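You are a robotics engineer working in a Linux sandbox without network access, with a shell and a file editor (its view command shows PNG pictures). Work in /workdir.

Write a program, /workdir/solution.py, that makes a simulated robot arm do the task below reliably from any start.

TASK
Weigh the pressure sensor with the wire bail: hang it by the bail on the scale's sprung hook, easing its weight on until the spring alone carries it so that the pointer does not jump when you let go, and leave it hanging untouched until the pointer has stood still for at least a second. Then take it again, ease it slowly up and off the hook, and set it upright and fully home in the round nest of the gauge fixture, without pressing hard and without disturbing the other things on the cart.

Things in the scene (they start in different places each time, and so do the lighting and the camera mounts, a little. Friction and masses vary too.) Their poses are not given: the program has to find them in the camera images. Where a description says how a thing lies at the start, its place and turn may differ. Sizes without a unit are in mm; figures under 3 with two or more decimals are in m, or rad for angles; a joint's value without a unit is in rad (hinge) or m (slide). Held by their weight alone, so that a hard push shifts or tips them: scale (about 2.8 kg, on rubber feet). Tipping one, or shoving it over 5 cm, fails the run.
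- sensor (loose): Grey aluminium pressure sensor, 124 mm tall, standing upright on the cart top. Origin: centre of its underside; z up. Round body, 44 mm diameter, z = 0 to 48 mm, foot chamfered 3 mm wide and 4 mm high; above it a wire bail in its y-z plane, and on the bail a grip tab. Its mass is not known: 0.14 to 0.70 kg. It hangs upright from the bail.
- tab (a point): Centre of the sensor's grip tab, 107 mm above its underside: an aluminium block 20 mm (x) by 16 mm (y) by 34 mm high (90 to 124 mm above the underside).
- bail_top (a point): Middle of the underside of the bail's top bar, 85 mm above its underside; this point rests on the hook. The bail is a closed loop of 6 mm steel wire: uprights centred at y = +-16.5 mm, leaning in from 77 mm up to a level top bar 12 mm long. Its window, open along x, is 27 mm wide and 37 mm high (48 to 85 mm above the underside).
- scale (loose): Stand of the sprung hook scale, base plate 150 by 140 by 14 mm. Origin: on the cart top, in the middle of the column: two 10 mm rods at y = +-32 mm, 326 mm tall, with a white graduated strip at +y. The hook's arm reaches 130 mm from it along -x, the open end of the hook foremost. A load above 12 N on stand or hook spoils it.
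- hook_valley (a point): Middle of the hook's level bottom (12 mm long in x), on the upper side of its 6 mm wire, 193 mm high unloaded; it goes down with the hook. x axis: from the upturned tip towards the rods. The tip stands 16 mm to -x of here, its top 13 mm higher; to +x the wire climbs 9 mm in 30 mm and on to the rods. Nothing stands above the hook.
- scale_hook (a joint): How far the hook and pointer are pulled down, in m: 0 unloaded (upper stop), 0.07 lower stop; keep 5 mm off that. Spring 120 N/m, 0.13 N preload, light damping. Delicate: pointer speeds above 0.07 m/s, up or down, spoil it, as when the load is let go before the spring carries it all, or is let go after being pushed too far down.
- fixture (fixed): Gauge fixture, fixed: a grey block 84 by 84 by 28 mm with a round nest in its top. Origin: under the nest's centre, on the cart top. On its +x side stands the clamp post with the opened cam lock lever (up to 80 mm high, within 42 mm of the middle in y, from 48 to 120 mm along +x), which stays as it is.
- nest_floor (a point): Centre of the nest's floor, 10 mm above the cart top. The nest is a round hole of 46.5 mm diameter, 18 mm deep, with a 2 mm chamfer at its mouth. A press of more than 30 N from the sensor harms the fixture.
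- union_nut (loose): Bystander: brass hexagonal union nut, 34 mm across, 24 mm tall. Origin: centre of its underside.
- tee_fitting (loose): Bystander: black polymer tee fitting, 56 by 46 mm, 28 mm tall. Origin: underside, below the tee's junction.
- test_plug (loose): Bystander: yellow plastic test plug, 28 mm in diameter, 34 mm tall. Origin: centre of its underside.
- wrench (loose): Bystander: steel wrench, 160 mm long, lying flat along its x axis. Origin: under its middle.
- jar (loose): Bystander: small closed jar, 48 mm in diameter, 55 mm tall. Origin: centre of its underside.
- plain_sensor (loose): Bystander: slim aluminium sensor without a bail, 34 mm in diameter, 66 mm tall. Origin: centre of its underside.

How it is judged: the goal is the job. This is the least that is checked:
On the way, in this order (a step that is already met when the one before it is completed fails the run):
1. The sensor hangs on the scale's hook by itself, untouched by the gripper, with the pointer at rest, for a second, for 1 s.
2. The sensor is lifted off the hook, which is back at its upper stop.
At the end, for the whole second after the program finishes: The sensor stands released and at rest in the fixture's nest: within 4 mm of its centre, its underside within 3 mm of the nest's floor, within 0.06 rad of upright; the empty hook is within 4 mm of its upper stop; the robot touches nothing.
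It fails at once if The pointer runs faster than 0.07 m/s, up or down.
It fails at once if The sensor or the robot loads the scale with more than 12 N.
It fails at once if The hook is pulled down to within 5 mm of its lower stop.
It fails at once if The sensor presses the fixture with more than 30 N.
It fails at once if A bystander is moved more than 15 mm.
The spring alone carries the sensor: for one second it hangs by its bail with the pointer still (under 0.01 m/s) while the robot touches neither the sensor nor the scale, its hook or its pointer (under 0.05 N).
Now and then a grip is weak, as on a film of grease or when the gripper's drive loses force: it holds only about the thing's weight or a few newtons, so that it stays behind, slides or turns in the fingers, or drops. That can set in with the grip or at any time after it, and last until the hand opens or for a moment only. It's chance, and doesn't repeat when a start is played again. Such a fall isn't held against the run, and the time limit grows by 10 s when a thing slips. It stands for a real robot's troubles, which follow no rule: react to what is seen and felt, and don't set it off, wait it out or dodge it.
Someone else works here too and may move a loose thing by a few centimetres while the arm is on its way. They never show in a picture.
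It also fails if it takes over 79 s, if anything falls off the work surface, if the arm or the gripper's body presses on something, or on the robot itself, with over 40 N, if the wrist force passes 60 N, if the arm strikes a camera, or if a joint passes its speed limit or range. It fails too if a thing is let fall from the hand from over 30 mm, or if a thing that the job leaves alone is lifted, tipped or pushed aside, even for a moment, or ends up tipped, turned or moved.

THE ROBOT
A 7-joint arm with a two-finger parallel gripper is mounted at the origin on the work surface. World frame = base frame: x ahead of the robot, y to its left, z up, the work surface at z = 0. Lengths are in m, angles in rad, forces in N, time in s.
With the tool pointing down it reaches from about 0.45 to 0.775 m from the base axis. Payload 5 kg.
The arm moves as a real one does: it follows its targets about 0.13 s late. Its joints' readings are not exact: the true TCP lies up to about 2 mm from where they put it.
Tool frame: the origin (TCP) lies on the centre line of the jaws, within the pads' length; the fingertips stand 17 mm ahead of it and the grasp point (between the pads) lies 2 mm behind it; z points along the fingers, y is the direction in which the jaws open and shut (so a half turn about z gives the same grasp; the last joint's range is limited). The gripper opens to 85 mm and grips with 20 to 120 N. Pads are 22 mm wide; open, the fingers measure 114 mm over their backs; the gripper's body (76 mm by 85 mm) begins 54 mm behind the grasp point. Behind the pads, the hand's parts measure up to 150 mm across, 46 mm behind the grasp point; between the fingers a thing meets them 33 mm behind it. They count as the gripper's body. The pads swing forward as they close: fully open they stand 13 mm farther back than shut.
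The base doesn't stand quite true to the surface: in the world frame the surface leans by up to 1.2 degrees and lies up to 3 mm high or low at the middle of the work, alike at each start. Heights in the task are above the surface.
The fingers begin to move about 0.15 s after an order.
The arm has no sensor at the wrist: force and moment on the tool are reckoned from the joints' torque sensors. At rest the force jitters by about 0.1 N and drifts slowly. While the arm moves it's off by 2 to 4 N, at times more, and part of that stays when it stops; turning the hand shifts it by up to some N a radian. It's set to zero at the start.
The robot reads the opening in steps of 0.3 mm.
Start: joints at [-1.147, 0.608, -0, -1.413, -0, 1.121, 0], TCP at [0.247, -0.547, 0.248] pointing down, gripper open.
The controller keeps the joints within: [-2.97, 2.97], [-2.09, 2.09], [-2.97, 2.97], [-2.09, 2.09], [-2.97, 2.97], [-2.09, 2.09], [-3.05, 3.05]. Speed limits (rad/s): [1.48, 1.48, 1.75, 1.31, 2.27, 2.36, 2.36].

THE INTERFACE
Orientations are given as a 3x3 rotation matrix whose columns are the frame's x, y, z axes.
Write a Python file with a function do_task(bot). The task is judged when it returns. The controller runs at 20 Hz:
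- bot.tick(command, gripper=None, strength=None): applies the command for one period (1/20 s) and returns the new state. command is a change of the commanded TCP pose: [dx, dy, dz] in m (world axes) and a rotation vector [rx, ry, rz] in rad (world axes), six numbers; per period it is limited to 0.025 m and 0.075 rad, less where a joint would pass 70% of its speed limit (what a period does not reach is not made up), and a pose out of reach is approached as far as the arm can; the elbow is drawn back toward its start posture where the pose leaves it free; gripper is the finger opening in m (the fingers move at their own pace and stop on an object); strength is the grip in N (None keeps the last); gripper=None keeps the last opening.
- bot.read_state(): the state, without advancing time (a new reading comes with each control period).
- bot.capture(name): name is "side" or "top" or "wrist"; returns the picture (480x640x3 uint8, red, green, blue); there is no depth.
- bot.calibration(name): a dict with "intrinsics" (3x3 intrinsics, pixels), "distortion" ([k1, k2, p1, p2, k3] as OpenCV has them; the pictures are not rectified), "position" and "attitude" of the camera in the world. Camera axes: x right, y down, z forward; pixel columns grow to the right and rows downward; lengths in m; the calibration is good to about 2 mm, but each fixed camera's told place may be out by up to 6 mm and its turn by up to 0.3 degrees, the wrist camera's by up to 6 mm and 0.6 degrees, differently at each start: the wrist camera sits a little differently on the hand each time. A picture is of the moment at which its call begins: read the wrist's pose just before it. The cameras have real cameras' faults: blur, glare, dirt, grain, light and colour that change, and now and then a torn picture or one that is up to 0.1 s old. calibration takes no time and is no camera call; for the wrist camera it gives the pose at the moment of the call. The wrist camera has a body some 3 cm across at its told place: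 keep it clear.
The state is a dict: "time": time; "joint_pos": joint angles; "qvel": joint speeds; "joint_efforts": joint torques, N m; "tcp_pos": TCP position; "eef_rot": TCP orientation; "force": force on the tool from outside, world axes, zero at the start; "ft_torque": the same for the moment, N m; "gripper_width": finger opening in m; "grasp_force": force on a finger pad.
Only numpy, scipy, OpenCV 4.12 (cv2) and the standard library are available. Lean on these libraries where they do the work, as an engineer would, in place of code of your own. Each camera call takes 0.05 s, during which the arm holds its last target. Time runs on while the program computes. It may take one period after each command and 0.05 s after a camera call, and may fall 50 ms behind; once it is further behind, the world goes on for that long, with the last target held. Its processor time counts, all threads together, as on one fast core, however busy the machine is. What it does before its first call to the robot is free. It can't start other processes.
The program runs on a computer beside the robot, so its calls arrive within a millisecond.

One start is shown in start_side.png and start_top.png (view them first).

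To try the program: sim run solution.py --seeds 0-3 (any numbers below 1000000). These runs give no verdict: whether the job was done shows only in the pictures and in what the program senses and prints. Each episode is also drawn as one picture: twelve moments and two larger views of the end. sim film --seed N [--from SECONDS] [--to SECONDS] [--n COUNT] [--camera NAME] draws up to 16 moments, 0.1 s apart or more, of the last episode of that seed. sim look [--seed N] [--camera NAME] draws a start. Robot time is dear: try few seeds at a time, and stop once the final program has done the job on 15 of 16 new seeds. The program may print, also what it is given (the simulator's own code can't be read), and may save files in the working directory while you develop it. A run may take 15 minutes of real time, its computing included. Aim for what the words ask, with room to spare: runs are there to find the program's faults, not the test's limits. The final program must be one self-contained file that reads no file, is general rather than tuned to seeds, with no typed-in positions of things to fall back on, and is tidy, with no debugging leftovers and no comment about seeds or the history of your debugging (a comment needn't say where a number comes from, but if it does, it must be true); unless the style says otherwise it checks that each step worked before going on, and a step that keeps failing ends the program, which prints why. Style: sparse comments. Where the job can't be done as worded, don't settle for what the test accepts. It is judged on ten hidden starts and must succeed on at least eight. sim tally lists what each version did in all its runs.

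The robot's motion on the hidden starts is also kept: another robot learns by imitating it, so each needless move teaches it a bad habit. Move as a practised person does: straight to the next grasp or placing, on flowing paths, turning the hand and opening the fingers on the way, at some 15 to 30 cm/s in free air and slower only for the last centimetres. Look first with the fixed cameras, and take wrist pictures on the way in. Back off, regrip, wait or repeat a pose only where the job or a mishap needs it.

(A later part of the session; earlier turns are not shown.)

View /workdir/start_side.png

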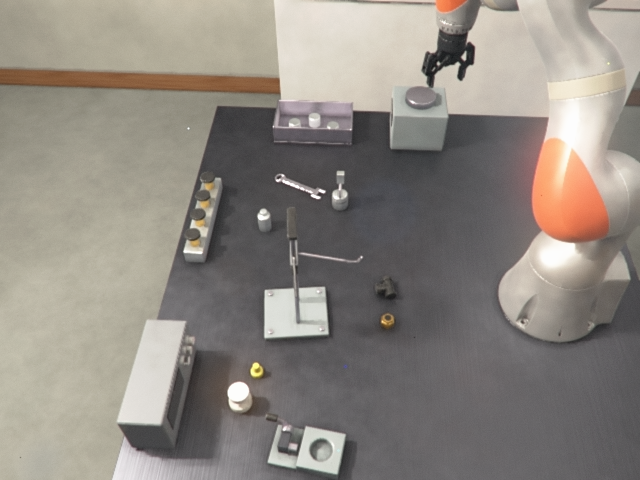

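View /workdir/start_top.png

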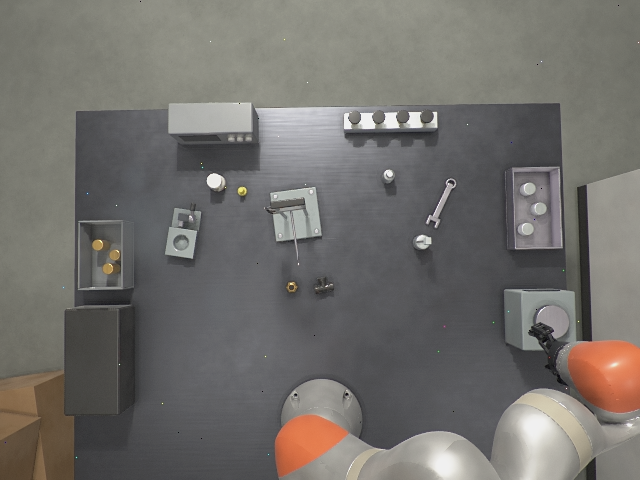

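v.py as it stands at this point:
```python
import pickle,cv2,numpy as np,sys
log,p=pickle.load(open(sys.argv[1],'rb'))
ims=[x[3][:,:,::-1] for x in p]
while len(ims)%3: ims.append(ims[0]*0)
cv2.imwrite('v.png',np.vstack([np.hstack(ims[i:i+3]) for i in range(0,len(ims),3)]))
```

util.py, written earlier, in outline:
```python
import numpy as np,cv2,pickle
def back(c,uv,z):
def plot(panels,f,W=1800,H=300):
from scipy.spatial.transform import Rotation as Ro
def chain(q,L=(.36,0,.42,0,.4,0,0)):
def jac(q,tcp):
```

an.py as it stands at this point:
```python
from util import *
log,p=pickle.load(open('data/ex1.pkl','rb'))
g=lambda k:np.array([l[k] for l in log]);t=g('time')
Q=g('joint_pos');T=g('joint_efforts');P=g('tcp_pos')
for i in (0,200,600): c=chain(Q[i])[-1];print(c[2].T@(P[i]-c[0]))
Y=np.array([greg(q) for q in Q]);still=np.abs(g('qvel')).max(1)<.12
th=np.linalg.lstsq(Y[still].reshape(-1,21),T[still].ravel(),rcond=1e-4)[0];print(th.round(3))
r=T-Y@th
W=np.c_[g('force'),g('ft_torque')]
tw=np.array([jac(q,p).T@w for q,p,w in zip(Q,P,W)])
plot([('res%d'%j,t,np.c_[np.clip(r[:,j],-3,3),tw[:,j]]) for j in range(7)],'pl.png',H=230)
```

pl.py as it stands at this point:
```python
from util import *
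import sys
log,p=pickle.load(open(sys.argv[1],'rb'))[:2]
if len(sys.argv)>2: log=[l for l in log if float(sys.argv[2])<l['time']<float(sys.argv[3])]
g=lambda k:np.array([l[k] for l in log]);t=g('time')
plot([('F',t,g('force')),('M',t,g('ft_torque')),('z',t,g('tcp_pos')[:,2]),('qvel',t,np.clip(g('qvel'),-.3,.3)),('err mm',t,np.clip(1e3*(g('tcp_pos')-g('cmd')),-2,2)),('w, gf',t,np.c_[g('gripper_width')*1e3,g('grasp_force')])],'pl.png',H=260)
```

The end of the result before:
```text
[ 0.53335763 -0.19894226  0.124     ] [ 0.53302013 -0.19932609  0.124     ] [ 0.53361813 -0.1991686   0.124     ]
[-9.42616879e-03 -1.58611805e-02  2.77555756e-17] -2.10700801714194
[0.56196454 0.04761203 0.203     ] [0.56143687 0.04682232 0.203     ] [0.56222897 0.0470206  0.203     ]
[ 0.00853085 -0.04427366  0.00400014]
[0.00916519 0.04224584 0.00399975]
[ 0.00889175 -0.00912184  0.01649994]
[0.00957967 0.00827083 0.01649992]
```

```bash
cd /workdir; sed '/^def do_task/,$d' ex1.py > base.py; cp base.py ex2.py; cat >> ex2.py <<'E'
def do_task(bot):
    a=A(bot);a.t(g=.05)
    a.go([.5345,-.2011,.16],1.035,2.5);a.w(.3);a.pic()
    a.go([.5345,-.2011,.113],None,.8);a.w(.3);a.pic()
    a.t(g=0,st=20);a.w(1.2);a.pic()
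    for g in np.arange(.006,.019,.0002): a.t(g=g)
    a.w(.3)
    for g in np.arange(.018,.013,-.0001): a.t(g=g)
    a.t(g=0,st=60);a.w(1)
    a.go(a.p+[0,0,.004],None,.8,True);a.w(.8);a.pic()
    a.go(a.p+[0,0,.08],None,1);a.w(.8);a.pic()
    a.go([.50,.04,.245],.14,1.8);a.w(.8);a.pic()
    a.go([.53,.0425,.245],.14,.6);a.w(.8);a.pic();a.pic('side');a.pic('top')
    a.go([.5345,-.2011,.16],1.035,1.8);a.go([.5345,-.2011,.1135],None,1);a.w(.5)
    a.t(st=20);a.w(.6)
    for g in np.arange(.013,.017,.00005): a.t(g=g)
    a.t(g=.04);a.w(.6);a.pic()
    a.save('data/ex2.pkl')
E
sim run ex2.py --seeds 7; python3 v.py data/ex2.pkl; sed -i "s/np.clip(1e3\*(g('tcp_pos')-g('cmd')),-2,2)/np.clip(1e3*(g('tcp_pos')-g('cmd')),-.3,.3)/" pl.py; python3 pl.py data/ex2.pkl
```

View /workdir/pl.png

View /workdir/v.png

```text
seed 7: ran (30.15 s)
  peaks (forces smoothed over 0.04 s; joint_speed as a share of its limit): {'wrist_N': 6.02, 'joint_speed': 0.46}
seed 7 drawn, picture: /workdir/pics/film_14_7.png
1 run
```

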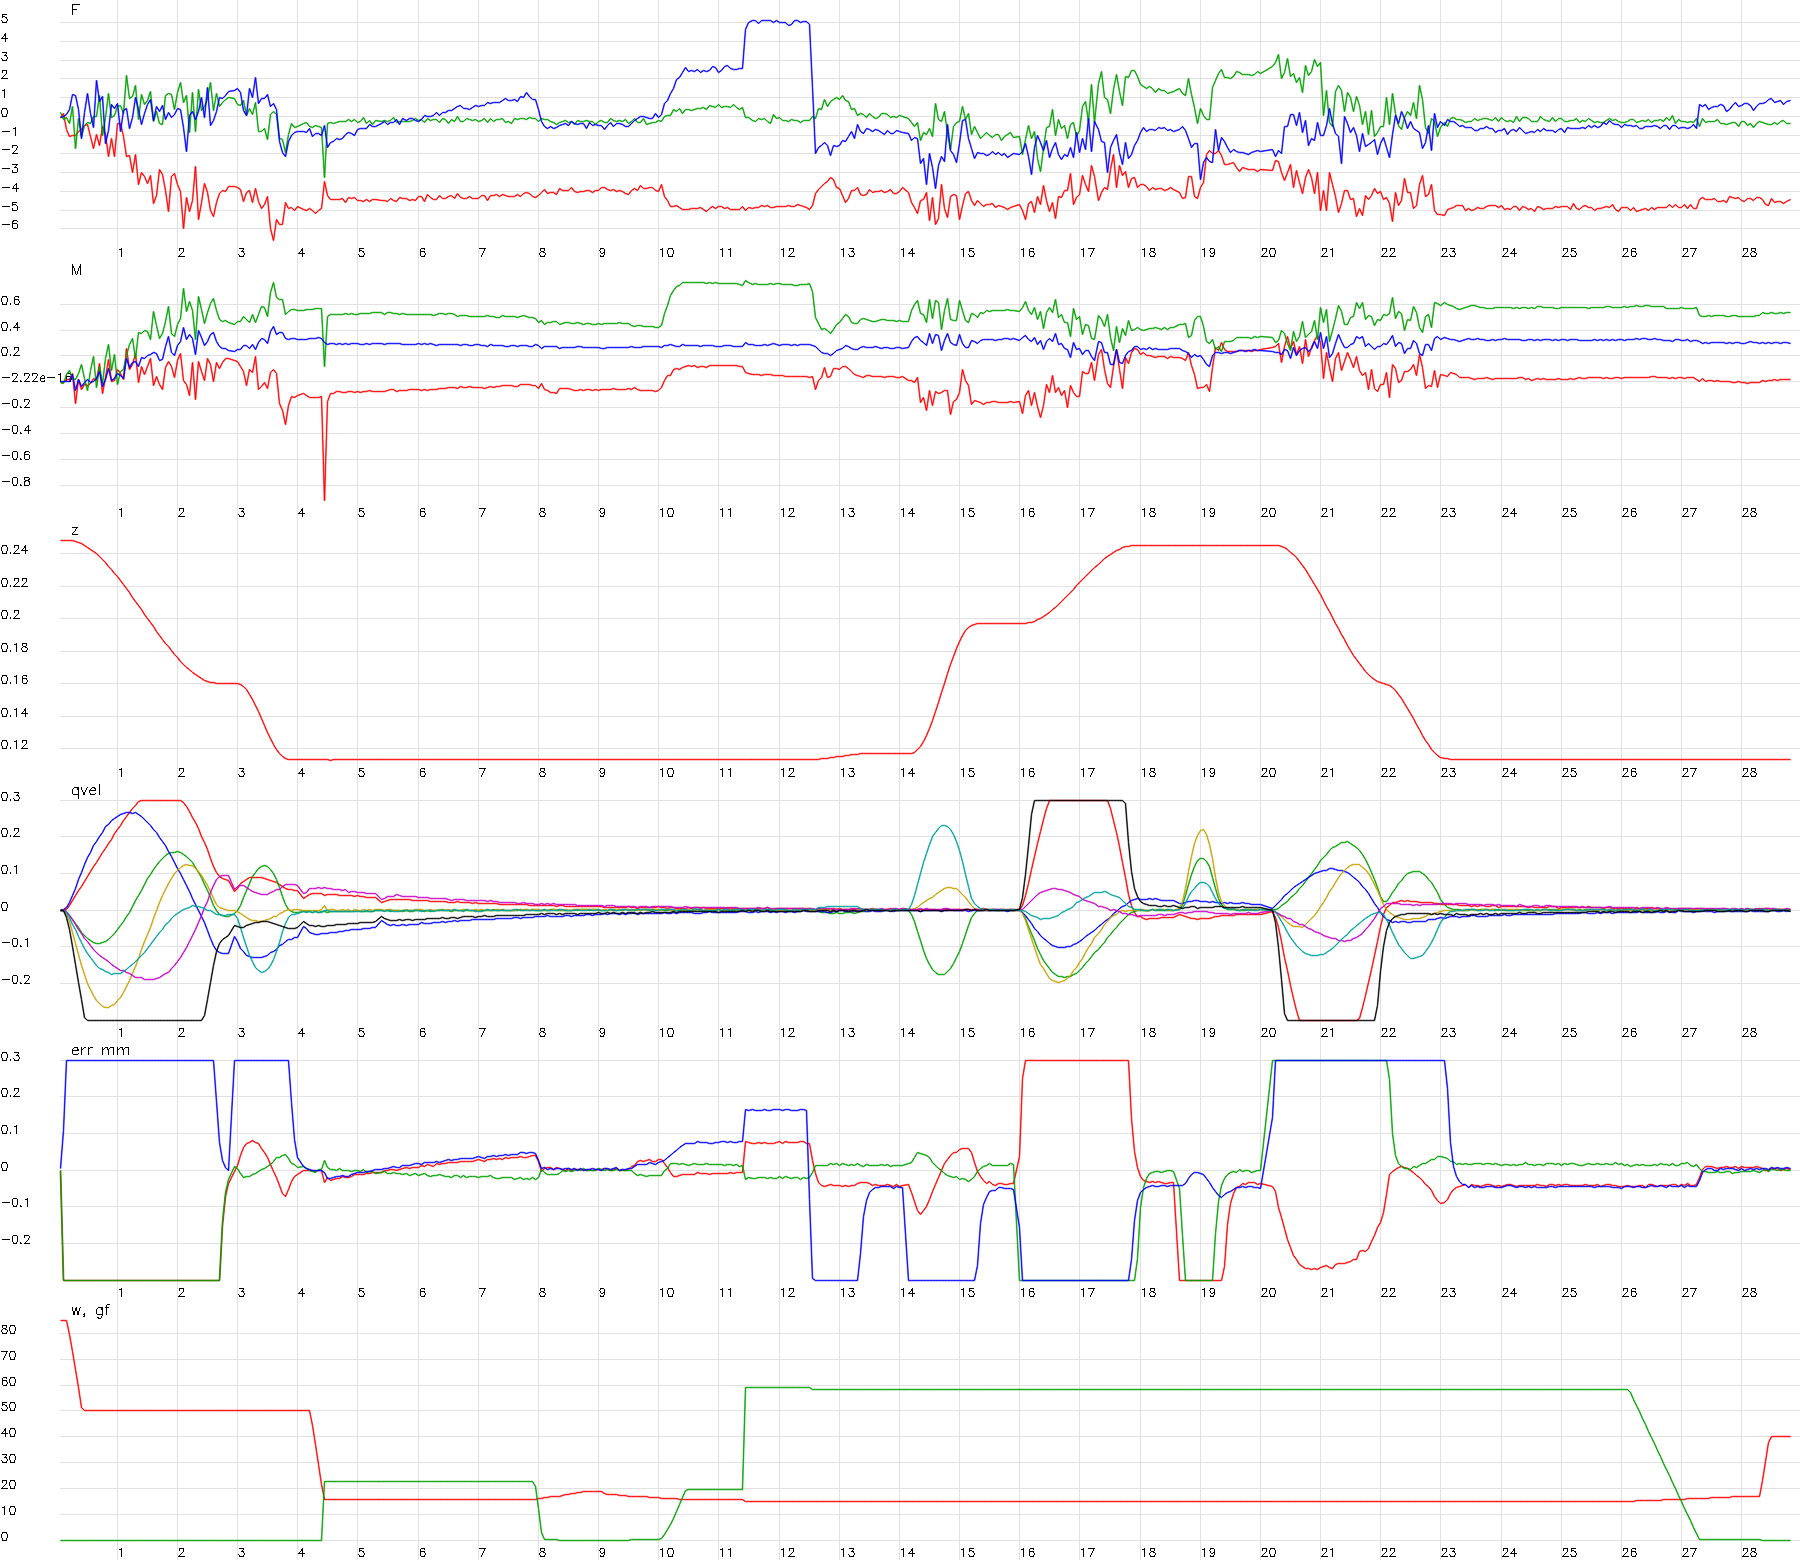

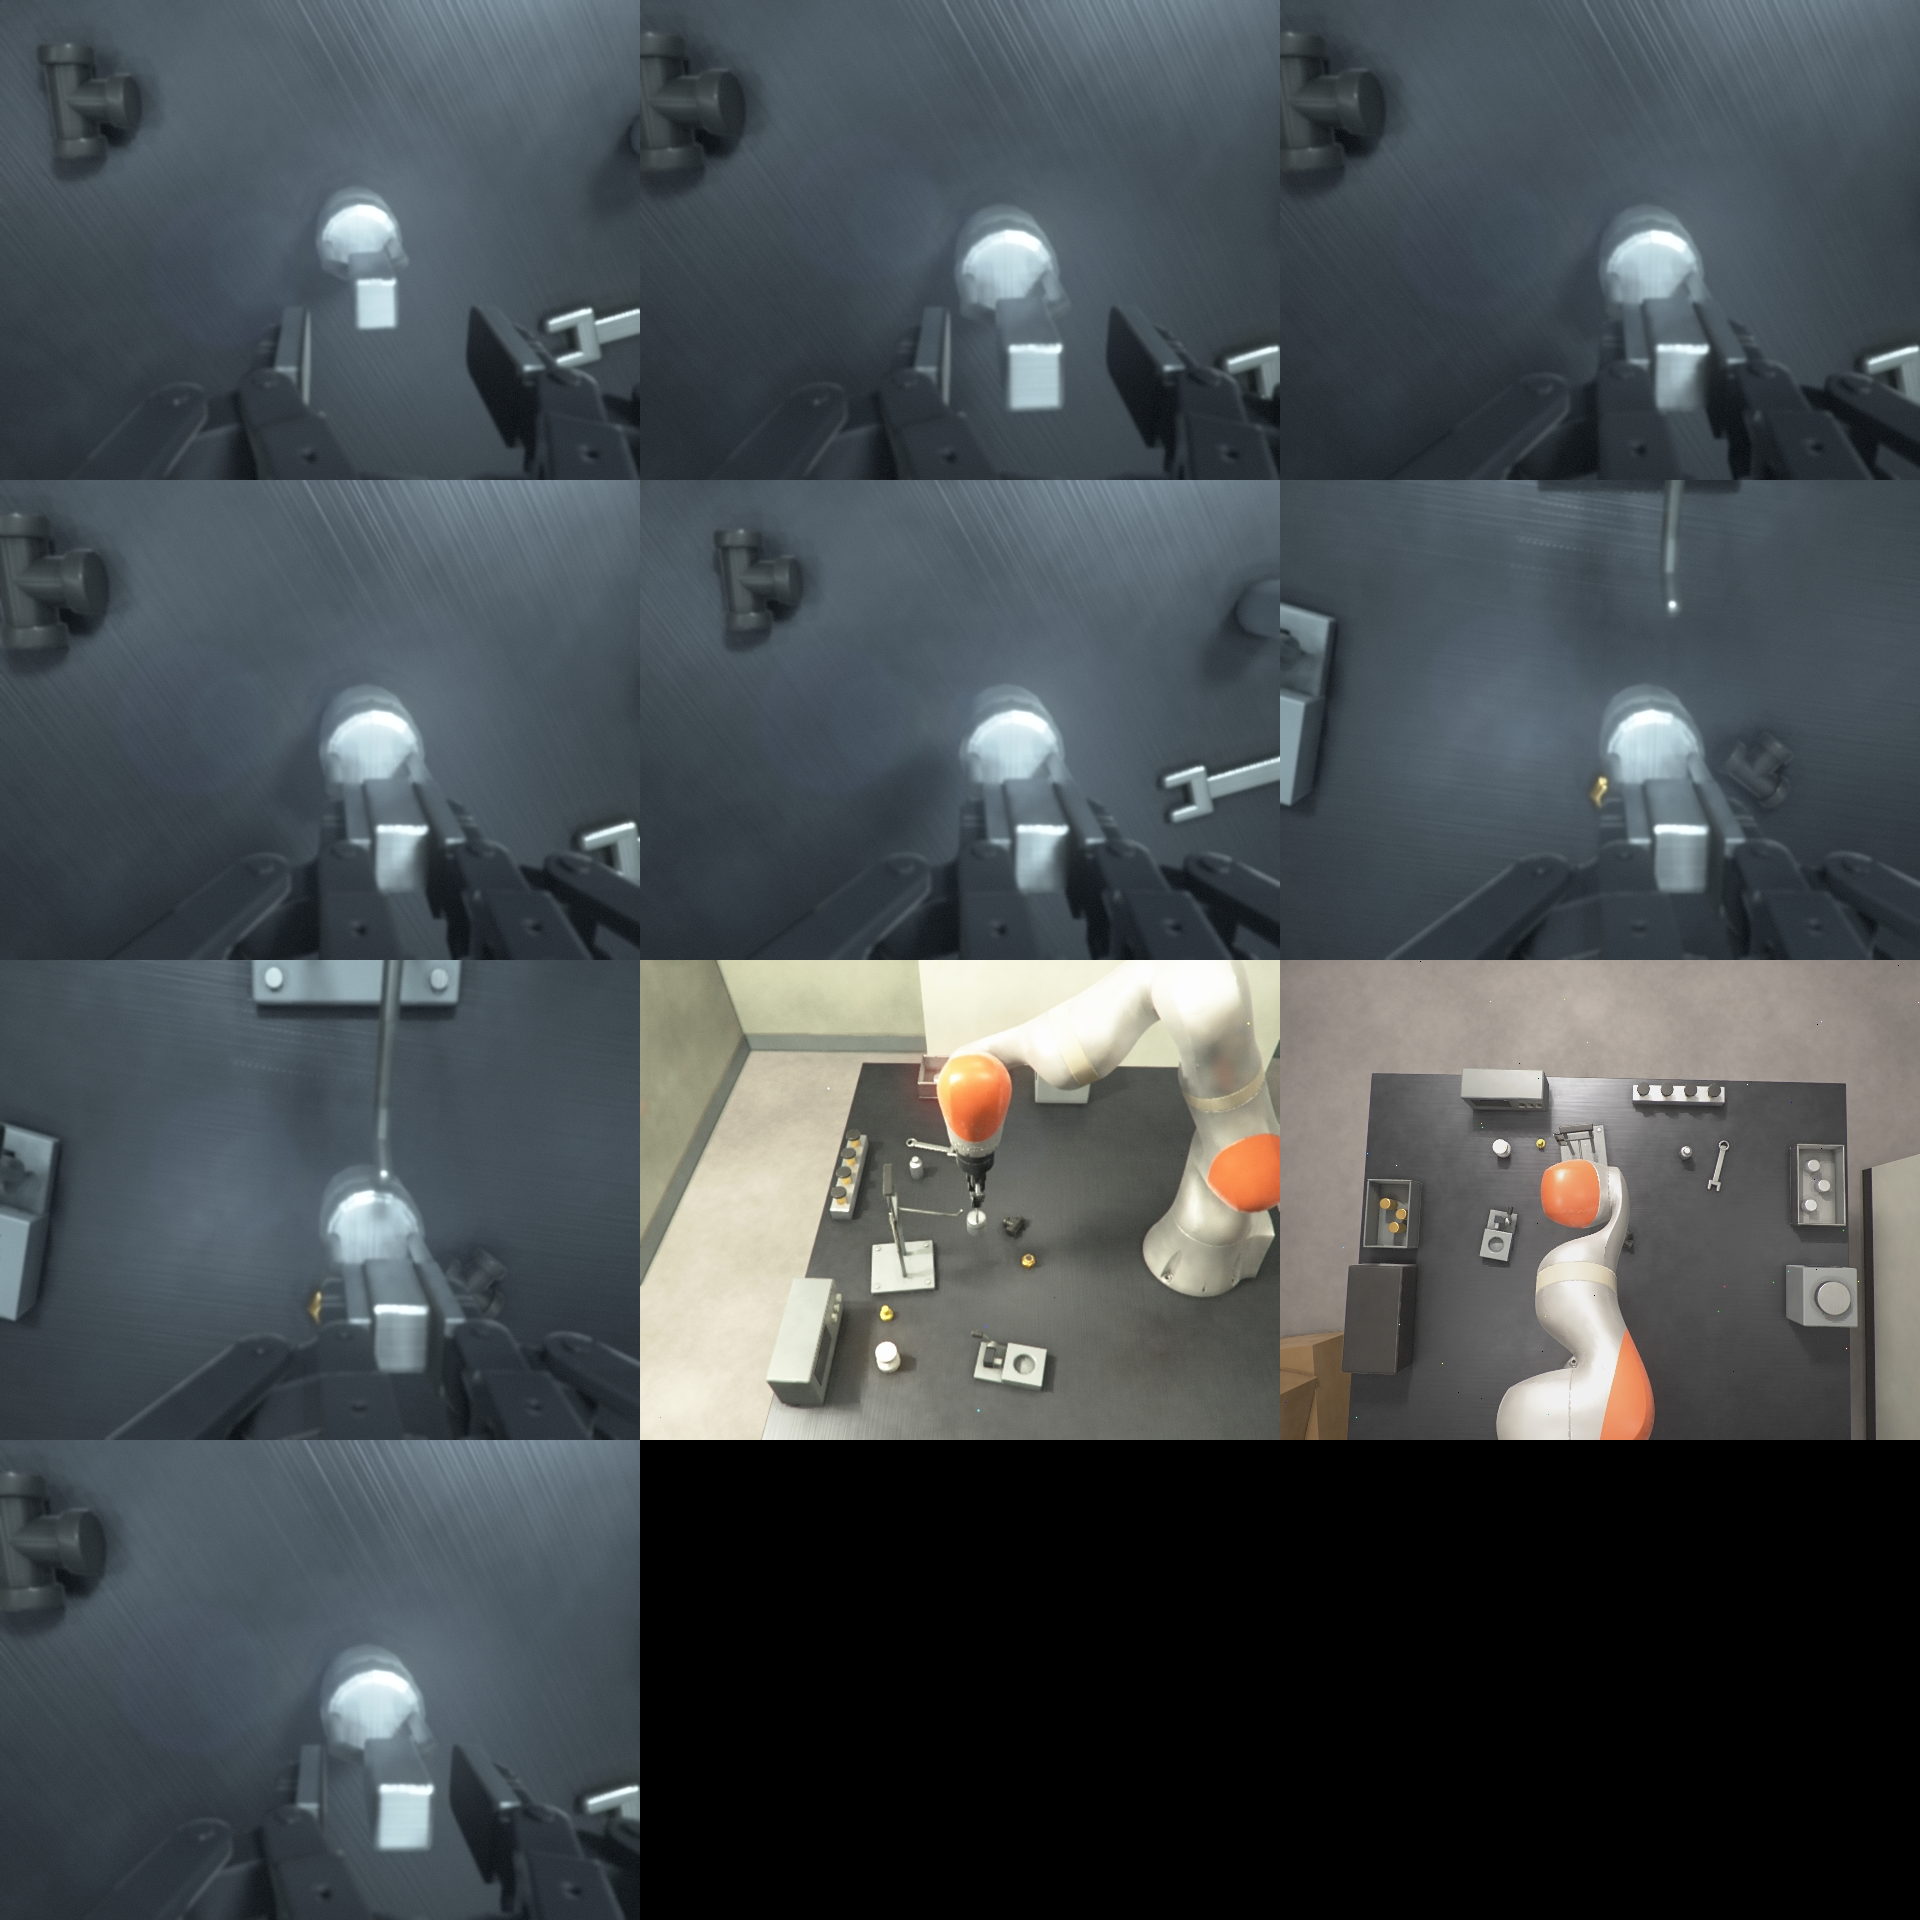

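```bash
cd /workdir; cp base.py ex3.py; cat >> ex3.py <<'E'
def do_task(bot):
    a=A(bot);a.t(g=0.0,st=20)
    for x,y,yaw in ((.40,-.33,-.6),(.62,-.36,0),(.44,-.17,.5),(.45,.2,0),(.52,.42,.8)):
        a.go([x,y,.10],yaw,max(1,np.linalg.norm([x,y,.1]-a.p)/.2));a.go([x,y,.028],None,.6);a.w(.5)
        e0=a.s['tcp_pos'][2]-a.p[2];f0=a.s['force'][2]
        for i in range(90):
            a.t(a.p-[0,0,.00025])
            if a.s['force'][2]-f0>4:break
        a.w(.5);print(x,y,a.s['tcp_pos'][2]-.017,a.s['force'][2]-f0,a.s['tcp_pos'][2]-a.p[2],e0)
        a.go([x,y,.10],None,.6)
    a.save('data/ex3.pkl')
E
sim run ex3.py --seeds 7; python3 pl.py data/ex3.pkl
```

View /workdir/pl.png

```text
seed 7: ran (27.45 s)
  peaks (forces smoothed over 0.04 s; joint_speed as a share of its limit): {'wrist_N': 40.32, 'joint_speed': 0.7}
  printed:
    0.4 -0.33 0.0023647096586387577 36.12425178950387 0.00061470965863877 7.145347253312978e-06
    0.62 -0.36 0.00858569092881337 12.866788590116103 0.0005856909288133767 4.88202932106413e-06
    0.44 -0.17 0.001985354642164837 34.873586787784326 0.0004853546421648494 3.6323128584508924e-06
    0.45 0.2 0.002096745064872542 38.28332911633858 0.0005967450648725545 4.981193953593893e-06
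    0.52 0.42 0.0019004021852660757 23.14453973303334 0.0006504021852660885 3.3726440030225346e-06
seed 7 drawn, picture: /workdir/pics/film_15_7.png
1 run
```

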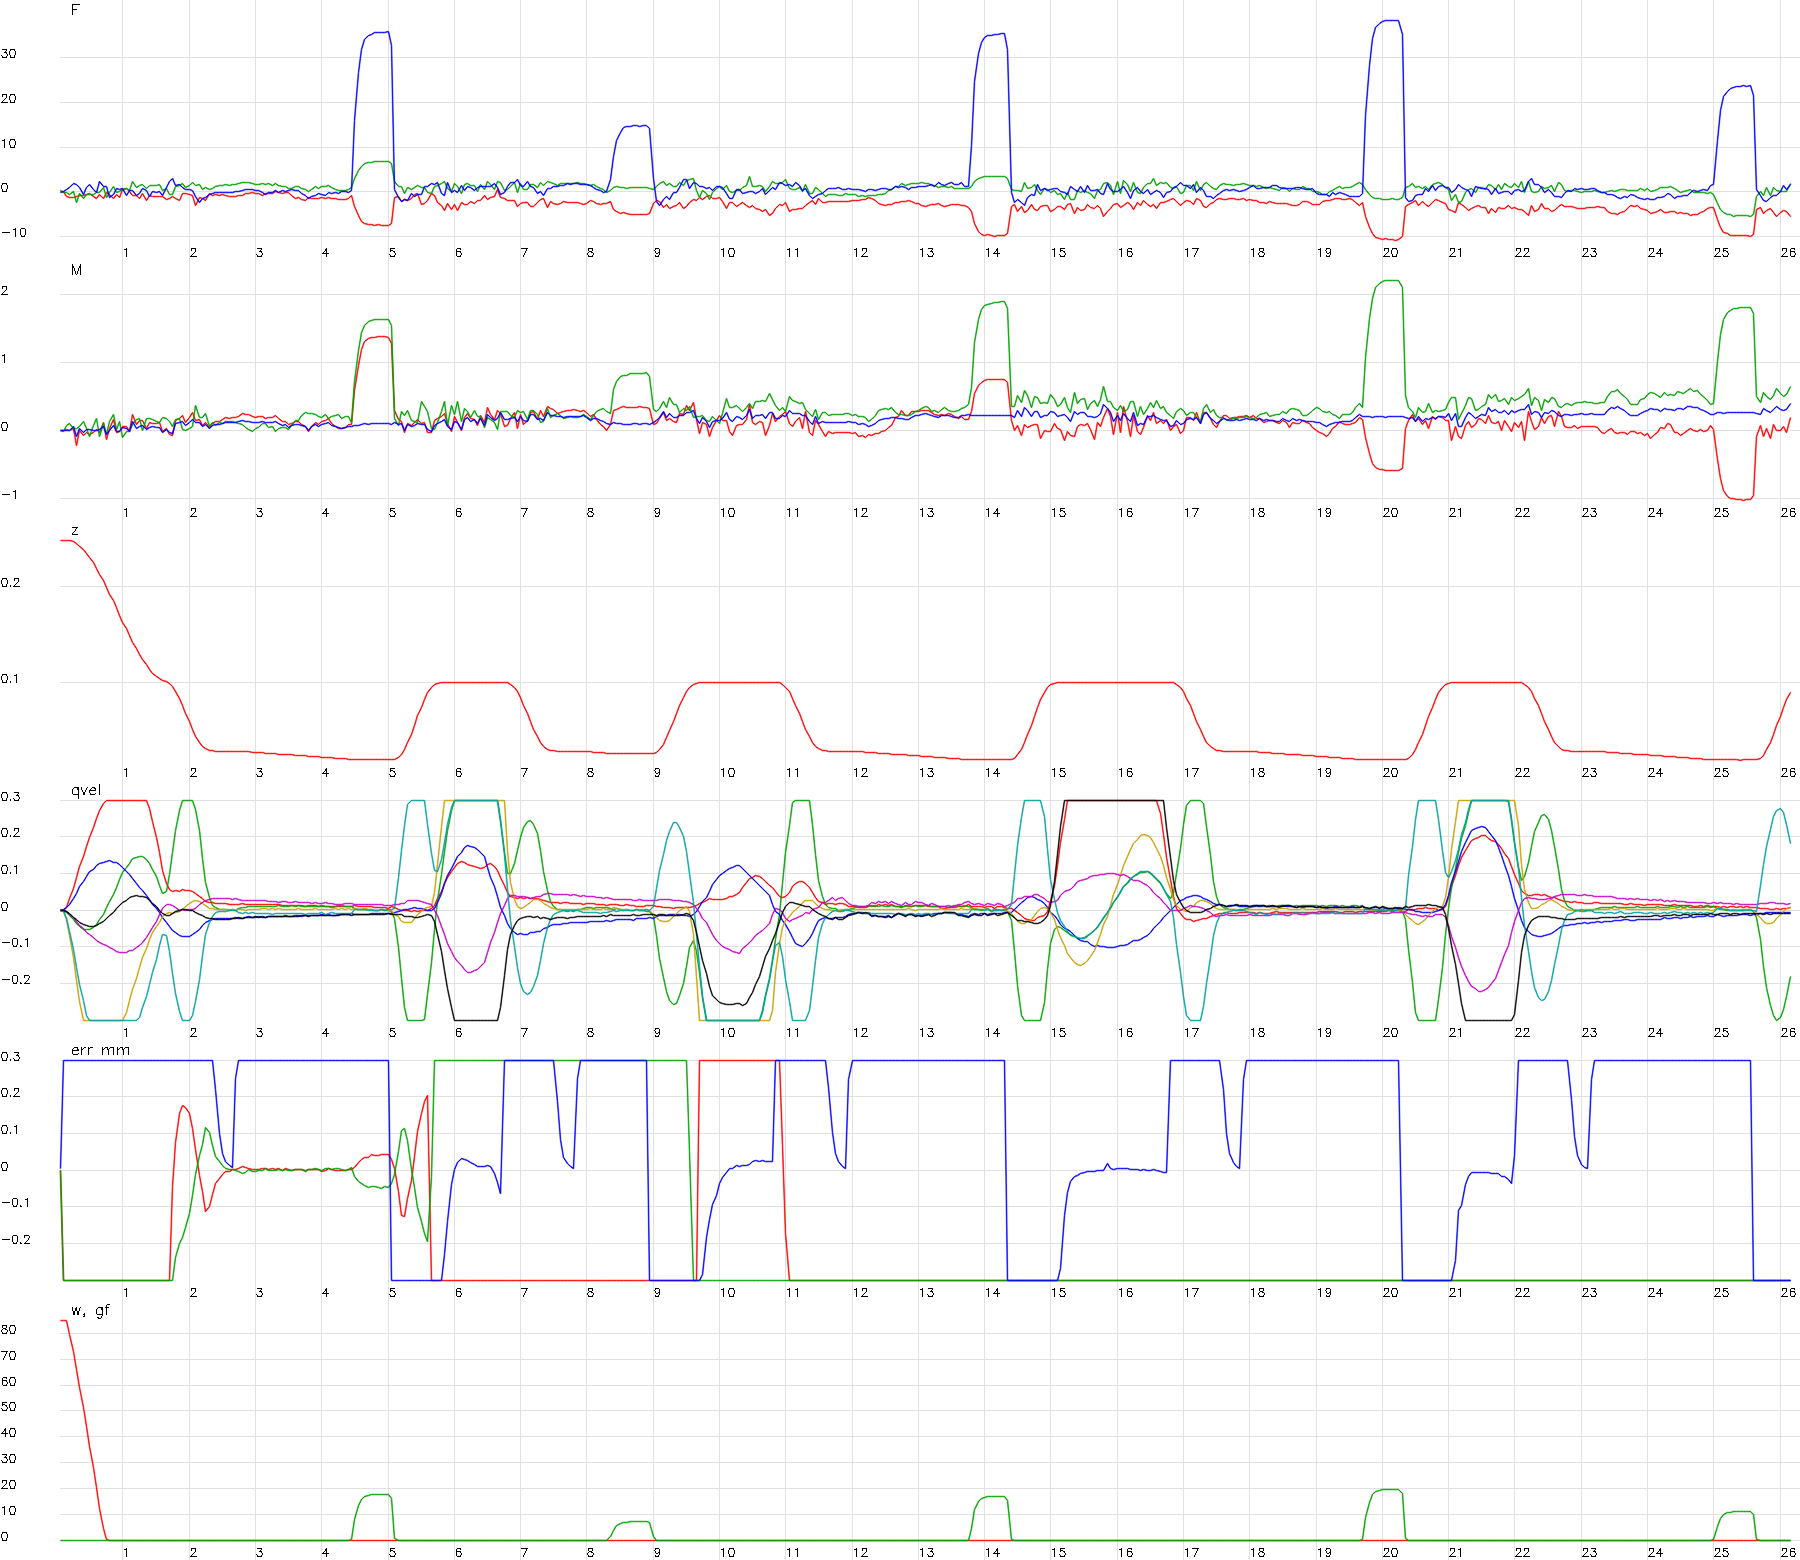

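```bash
cd /workdir; cat > an.py <<'E'
from util import *
from base import down
np.set_printoptions(precision=3,suppress=True,linewidth=150)
def load(f):
    log,p=pickle.load(open(f,'rb'));return lambda k:np.array([l[k] for l in log])
g=load('data/ex3.pkl');t=g('time');P=g('tcp_pos');C=g('cmd');R=g('eef_rot');Q=g('joint_pos');T=g('joint_efforts');W=np.c_[g('force'),g('ft_torque')]
A=[];b=[]
for tt in (4.95,8.85,14.25,20.2,25.5):
    i=np.argmin(abs(t-tt));j=i
    while W[j,2]>W[i,2]-.5*(W[i,2]) or True:
        j-=1
        if np.allclose(C[j],C[j-5]) and C[j,2]>.027:break
    e=np.r_[(P[i]-C[i])-(P[j]-C[j]),Ro.from_matrix(R[i]@R[j].T).as_rotvec()]
    k=i-20
    dW=W[i-2:i+1].mean(0)-W[i-16:i-12].mean(0);dT=T[i-2:i+1].mean(0)-T[i-16:i-12].mean(0)
    J=jac(Q[i],P[i]);print(P[i],dW,e*1e3,'\n  ',dT,J.T@dW,J[:3].T@dW[:3])
    A.append(J*(-dT));b.append(e)
A=np.vstack(A);b=np.concatenate(b);c=np.linalg.lstsq(A,b,rcond=None)[0];print(1/c,((A@c-b)*1e3).reshape(-1,6))
g=load('data/ex1.pkl');t=g('time');P=g('tcp_pos');C=g('cmd')
i=np.argmin(abs(t-21.3));print(np.c_[t,1e3*C[:,2],1e3*(P-C)][i:i+24])
E
python3 an.py
```

```text
[ 0.4   -0.33   0.019] [-5.768  6.314 35.953  1.321  1.425  0.049] [ 0.04  -0.047  0.606  0.128  0.244  0.002] 
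   [-0.601 15.494 -1.091 -1.99  -0.138 -2.617  0.042] [  0.671 -13.807   1.068   0.262   0.269   4.316  -0.049] [  0.622 -15.748   0.984   2.202   0.219   2.381  -0.   ]
[ 0.612 -0.359  0.026] [-2.638 -0.226 14.095  0.173  0.6   -0.069] [ 0.201 -0.152  0.575 -0.262 -0.373 -0.021] 
   [ 1.172  9.121  0.209 -3.452  0.227 -0.739 -0.082] [-1.156 -8.694 -0.867  2.953 -0.41   1.233  0.069] [-1.086 -9.295 -0.683  3.553 -0.339  0.622 -0.   ]
[ 0.439 -0.176  0.019] [-6.997  2.578 33.572  0.539  1.595  0.022] [ 0.061 -0.036  0.483 -0.033  0.188  0.029] 
   [ 0.015 13.152 -0.337 -1.082 -0.05  -2.309  0.021] [ -0.079 -11.665   0.191  -0.456   0.036   3.789  -0.022] [ -0.101 -13.34    0.294   1.224   0.042   2.106  -0.   ]
[0.449 0.194 0.019] [-9.046 -2.595 39.217 -0.674  1.969  0.067] [ 0.055  0.038  0.592 -0.055  0.261 -0.005] 
   [-0.539 15.735 -0.413 -1.355 -0.033 -2.851  0.067] [  0.654 -13.939   0.713  -0.574   0.124   4.725  -0.067] [  0.587 -16.011   0.529   1.5     0.13    2.647  -0.   ]
[0.519 0.414 0.019] [-5.091 -5.159 23.434 -1.014  1.264 -0.056] [ 0.044  0.04   0.648 -0.159  0.175  0.003] 
   [ 0.626 12.955 -0.046 -2.95   0.012 -2.184 -0.056] [ -0.628 -11.487  -0.37    1.441  -0.082   3.66    0.055] [ -0.573 -13.108  -0.31    3.06   -0.145   2.039  -0.   ]
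[-381223.542   13186.348   39961.435   26323.53   108418.738    1817.664   44516.352] [[-0.013  0.015  0.02  -0.051 -0.064  0.013]
 [-0.05   0.047 -0.042  0.018  0.034  0.014]
 [-0.067 -0.001 -0.004 -0.004  0.074 -0.025]
 [-0.067 -0.018  0.002 -0.015  0.061  0.013]
 [ 0.01  -0.016  0.038  0.054 -0.122 -0.005]]
[[ 21.3   210.      0.003   0.003   0.004]
 [ 21.35  210.      0.001   0.004   0.004]
 [ 21.4   210.      0.001   0.      0.001]
 [ 21.45  211.667  -0.002  -0.001  -1.637]
 [ 21.5   213.333  -0.036  -0.005  -2.876]
 [ 21.55  215.     -0.044  -0.002  -3.542]
 [ 21.6   216.667  -0.025  -0.005  -3.85 ]
 [ 21.65  218.333  -0.011  -0.003  -3.995]
 [ 21.7   220.     -0.003  -0.001  -4.059]
 [ 21.75  220.      0.009  -0.002  -2.444]
 [ 21.8   220.      0.042  -0.     -1.219]
 [ 21.85  220.      0.05    0.003  -0.561]
 [ 21.9   220.      0.035   0.002  -0.251]
 [ 21.95  220.      0.022   0.004  -0.111]
 [ 22.    220.      0.012  -0.002  -0.051]
 [ 22.05  220.      0.004   0.002  -0.022]
 [ 22.1   220.      0.003  -0.001  -0.011]
 [ 22.15  220.      0.003  -0.     -0.004]
 [ 22.2   220.      0.002  -0.002  -0.   ]
 [ 22.25  220.      0.      0.002  -0.001]
 [ 22.3   220.      0.001   0.001   0.003]
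 [ 22.35  220.      0.002  -0.002   0.004]
 [ 22.4   220.      0.001  -0.001   0.003]
 [ 22.45  220.      0.003  -0.001   0.005]]
```

```bash
cd /workdir; cp base.py ex4.py; cat >> ex4.py <<'E'
def do_task(bot):
    a=A(bot);a.t(g=0.0,st=40)
    a.go([.5,-.33,.2],-.5,2)
    for x,y,yaw in ((.72,-.12,-.15),(.45,-.08,-.15)):
        a.go([.6,-.11,.16],-.15,2);a.go([x,y,.10],yaw,1.6);a.go([x,y,.027],None,.8);a.w(.5)
        f0=a.s['force'][2]
        for i in range(120):
            a.t(a.p-[0,0,.00012])
            if a.s['force'][2]-f0>3:break
        a.w(.8);print(a.s['tcp_pos']-[0,0,.017],a.s['force'][2]-f0,a.s['tcp_pos']-a.p)
        for d in ((1,0,0),(-2,0,0),(1,1.5,0),(0,-3,0),(0,1.5,-1),(1,0,1),(-1,0,-1),(0,0,2)):
            a.t(a.p+np.array(d)*1e-4);a.w(.95)
        a.go([x,y,.10],None,1)
    a.save('data/ex4.pkl')
E
sim run ex4.py --seeds 7
cat > an.py <<'E'
from util import *
np.set_printoptions(precision=3,suppress=True,linewidth=150)
def load(f):
    log,p=pickle.load(open(f,'rb'));return lambda k:np.array([l[k] for l in log])
A=[];b=[]
g=load('data/ex4.pkl');t=g('time');P=g('tcp_pos');C=g('cmd');R=g('eef_rot');Q=g('joint_pos');T=g('joint_efforts');W=np.c_[g('force'),g('ft_torque')]
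E=np.c_[P-C,Ro.from_matrix(R@R[-1].T).as_rotvec()]
for i in range(20,len(t)-20):
    if np.allclose(C[i-1],C[i-15],atol=1e-7) and np.allclose(C[i],C[i+18],atol=1e-7) and not np.allclose(C[i],C[i-1],atol=1e-7):
        d=lambda X:X[i+11:i+19].mean(0)-X[i-6:i].mean(0)
        J=jac(Q[i],P[i]);dT=d(T)-(greg(Q[i+15])-greg(Q[i-3]))@np.array([0,0,0,0,0,3.325,0,0,3.325,0,0,1.3,0,0,1.3,0,0,.3,0,0,.3]);A.append(J*(-dT));b.append(d(E));print(d(W),d(E)*1e3,dT)
A=np.vstack(A);b=np.concatenate(b);c=np.linalg.lstsq(A,b,rcond=None)[0];print(1/c,'\n',((A@c-b)*1e3).reshape(-1,6))
E
python3 an.py
```

```text
seed 7: stopped at 25.34 s: the force at the wrist passed 60 N (25.34 s)
  peaks (forces smoothed over 0.04 s; joint_speed as a share of its limit): {'wrist_N': 69.42, 'joint_speed': 0.37}
  printed:
    [ 7.20035216e-01 -1.20007606e-01  5.66553910e-05] 8.296844997138363 [ 3.52157775e-05 -7.60611691e-06  3.76655391e-04]
seed 7 drawn, picture: /workdir/pics/film_16_7.png
1 run
Traceback (most recent call last):
  File "/workdir/an.py", line 6, in <module>
    g=load('data/ex4.pkl');t=g('time');P=g('tcp_pos');C=g('cmd');R=g('eef_rot');Q=g('joint_pos');T=g('joint_efforts');W=np.c_[g('force'),g('ft_torque')]
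  File "/workdir/an.py", line 4, in load
    log,p=pickle.load(open(f,'rb'));return lambda k:np.array([l[k] for l in log])
                      ~~~~^^^^^^^^
FileNotFoundError: [Errno 2] No such file or directory: 'data/ex4.pkl'
```

View /workdir/pics/film_16_7.png

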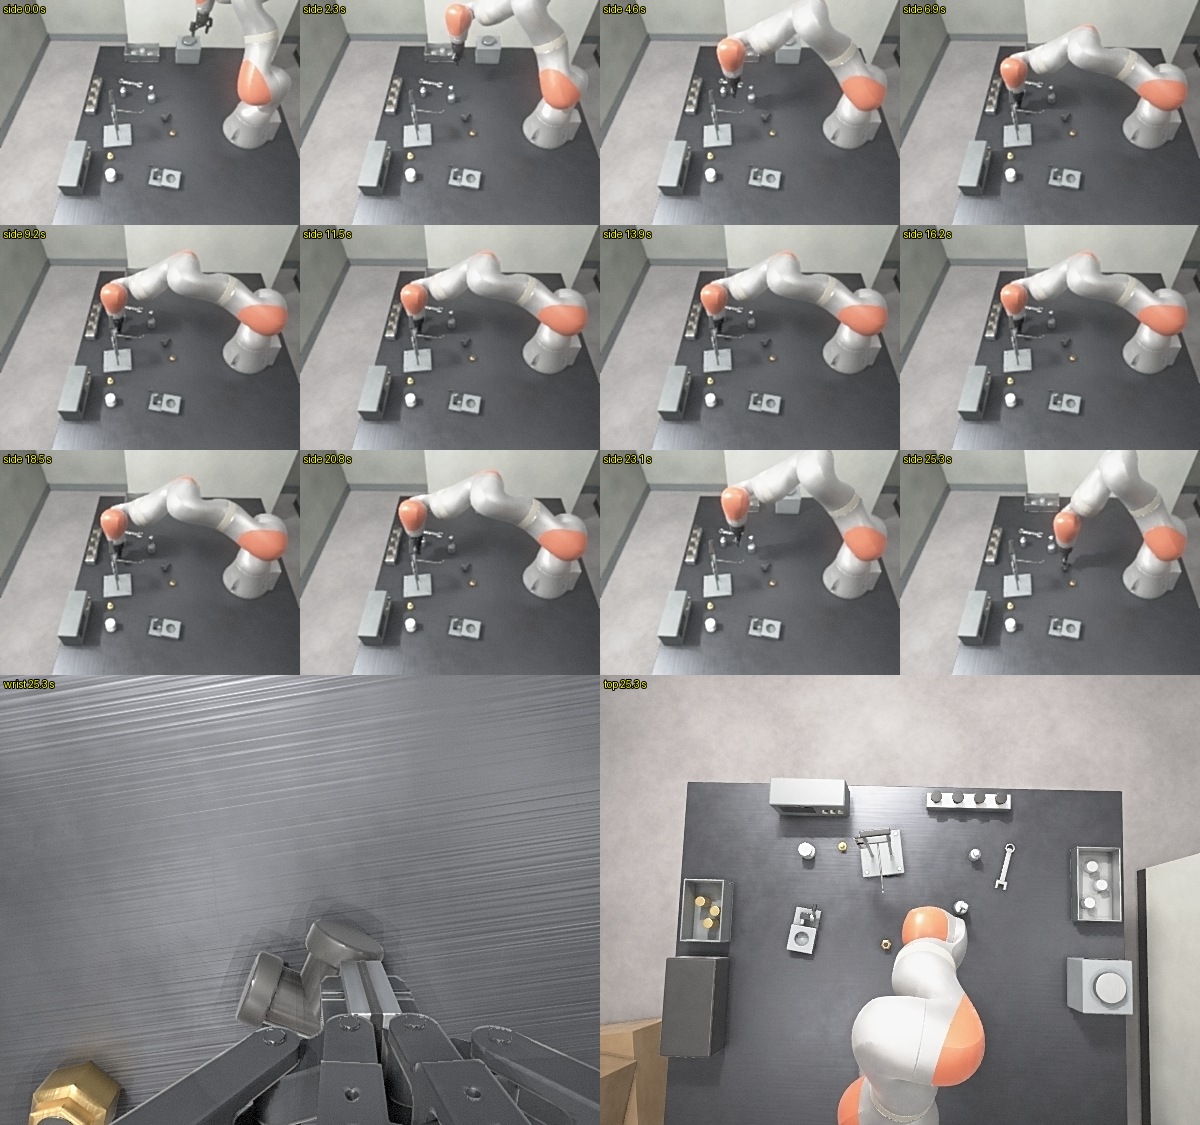

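```bash
cd /workdir; sed -i 's/((.72,-.12,-.15),(.45,-.08,-.15))/((.44,-.2,-.4),)/; s/a.go(\[.6,-.11,.16\],-.15,2);//; s/\[.5,-.33,.2\],-.5,2/[.42,-.33,.2],-.6,2/; s/\[x,y,.027\]/[x,y,.023]/' ex4.py; sim run ex4.py --seeds 7; python3 an.py
```

```text
seed 7: ran (17.8 s)
  peaks (forces smoothed over 0.04 s; joint_speed as a share of its limit): {'wrist_N': 24.86, 'joint_speed': 0.2}
  printed:
    [ 0.44003012 -0.20002372  0.00208393] 19.876641779129653 [ 3.01244630e-05 -2.37154886e-05  2.83932829e-04]
seed 7 drawn, picture: /workdir/pics/film_17_7.png
1 run
[-0.922  0.045  1.297 -0.002  0.21  -0.005] [-0.079  0.004 -0.     0.058  0.193 -0.032] [ 0.211  0.369  0.251  0.292  0.062 -0.263 -0.005]
[ 1.899 -0.012 -2.091  0.001 -0.408 -0.007] [ 0.159 -0.008  0.009 -0.097 -0.39   0.052] [-0.346 -0.416 -0.435 -0.739 -0.087  0.515 -0.004]
[-1.124 -1.635  0.65  -0.354  0.225  0.008] [-0.07  -0.108  0.002 -0.098  0.105 -0.12 ] [ 0.93   0.197  1.157  0.092  0.278 -0.111  0.007]
[-0.075  3.39   1.831  0.729  0.023 -0.011] [-0.033  0.233 -0.006  0.328  0.221  0.19 ] [-1.427  0.389 -1.791  0.578 -0.421 -0.408 -0.016]
[-0.457 -1.688  3.766 -0.319  0.149 -0.022] [ 0.038 -0.125  0.077 -0.164 -0.118 -0.096] [ 0.83   1.884  1.027 -0.802  0.208  0.016 -0.024]
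[-0.191 -0.006 -3.322 -0.039  0.046  0.018] [-0.114  0.017 -0.076  0.071  0.236 -0.027] [ 0.046 -1.612  0.082  0.695  0.042 -0.041  0.018]
[ 0.38   0.166  3.307  0.06  -0.055 -0.008] [ 0.114 -0.02   0.078 -0.072 -0.239  0.026] [-0.148  1.684 -0.175 -0.725 -0.055  0.041 -0.012]
[ 1.411 -0.88  -9.64  -0.198 -0.332 -0.01 ] [-0.041  0.021 -0.143  0.012  0.015  0.001] [ 0.136 -4.019  0.167  0.622  0.033  0.521 -0.006]
[12760.625 15061.074  8067.751  7849.828  4139.767  1519.295 -1124.751] 
 [[ 0.008 -0.005  0.005 -0.014 -0.009  0.013]
 [-0.005 -0.007 -0.004 -0.017 -0.004 -0.004]
 [-0.005  0.002  0.002  0.006  0.018 -0.   ]
 [ 0.011 -0.009  0.006 -0.016 -0.016  0.004]
 [ 0.016 -0.023  0.002 -0.039 -0.05   0.006]
 [ 0.019  0.017  0.008  0.01  -0.028  0.01 ]
 [-0.011 -0.006 -0.006 -0.004  0.02  -0.   ]
 [-0.006 -0.018 -0.001 -0.023 -0.006 -0.014]]
```

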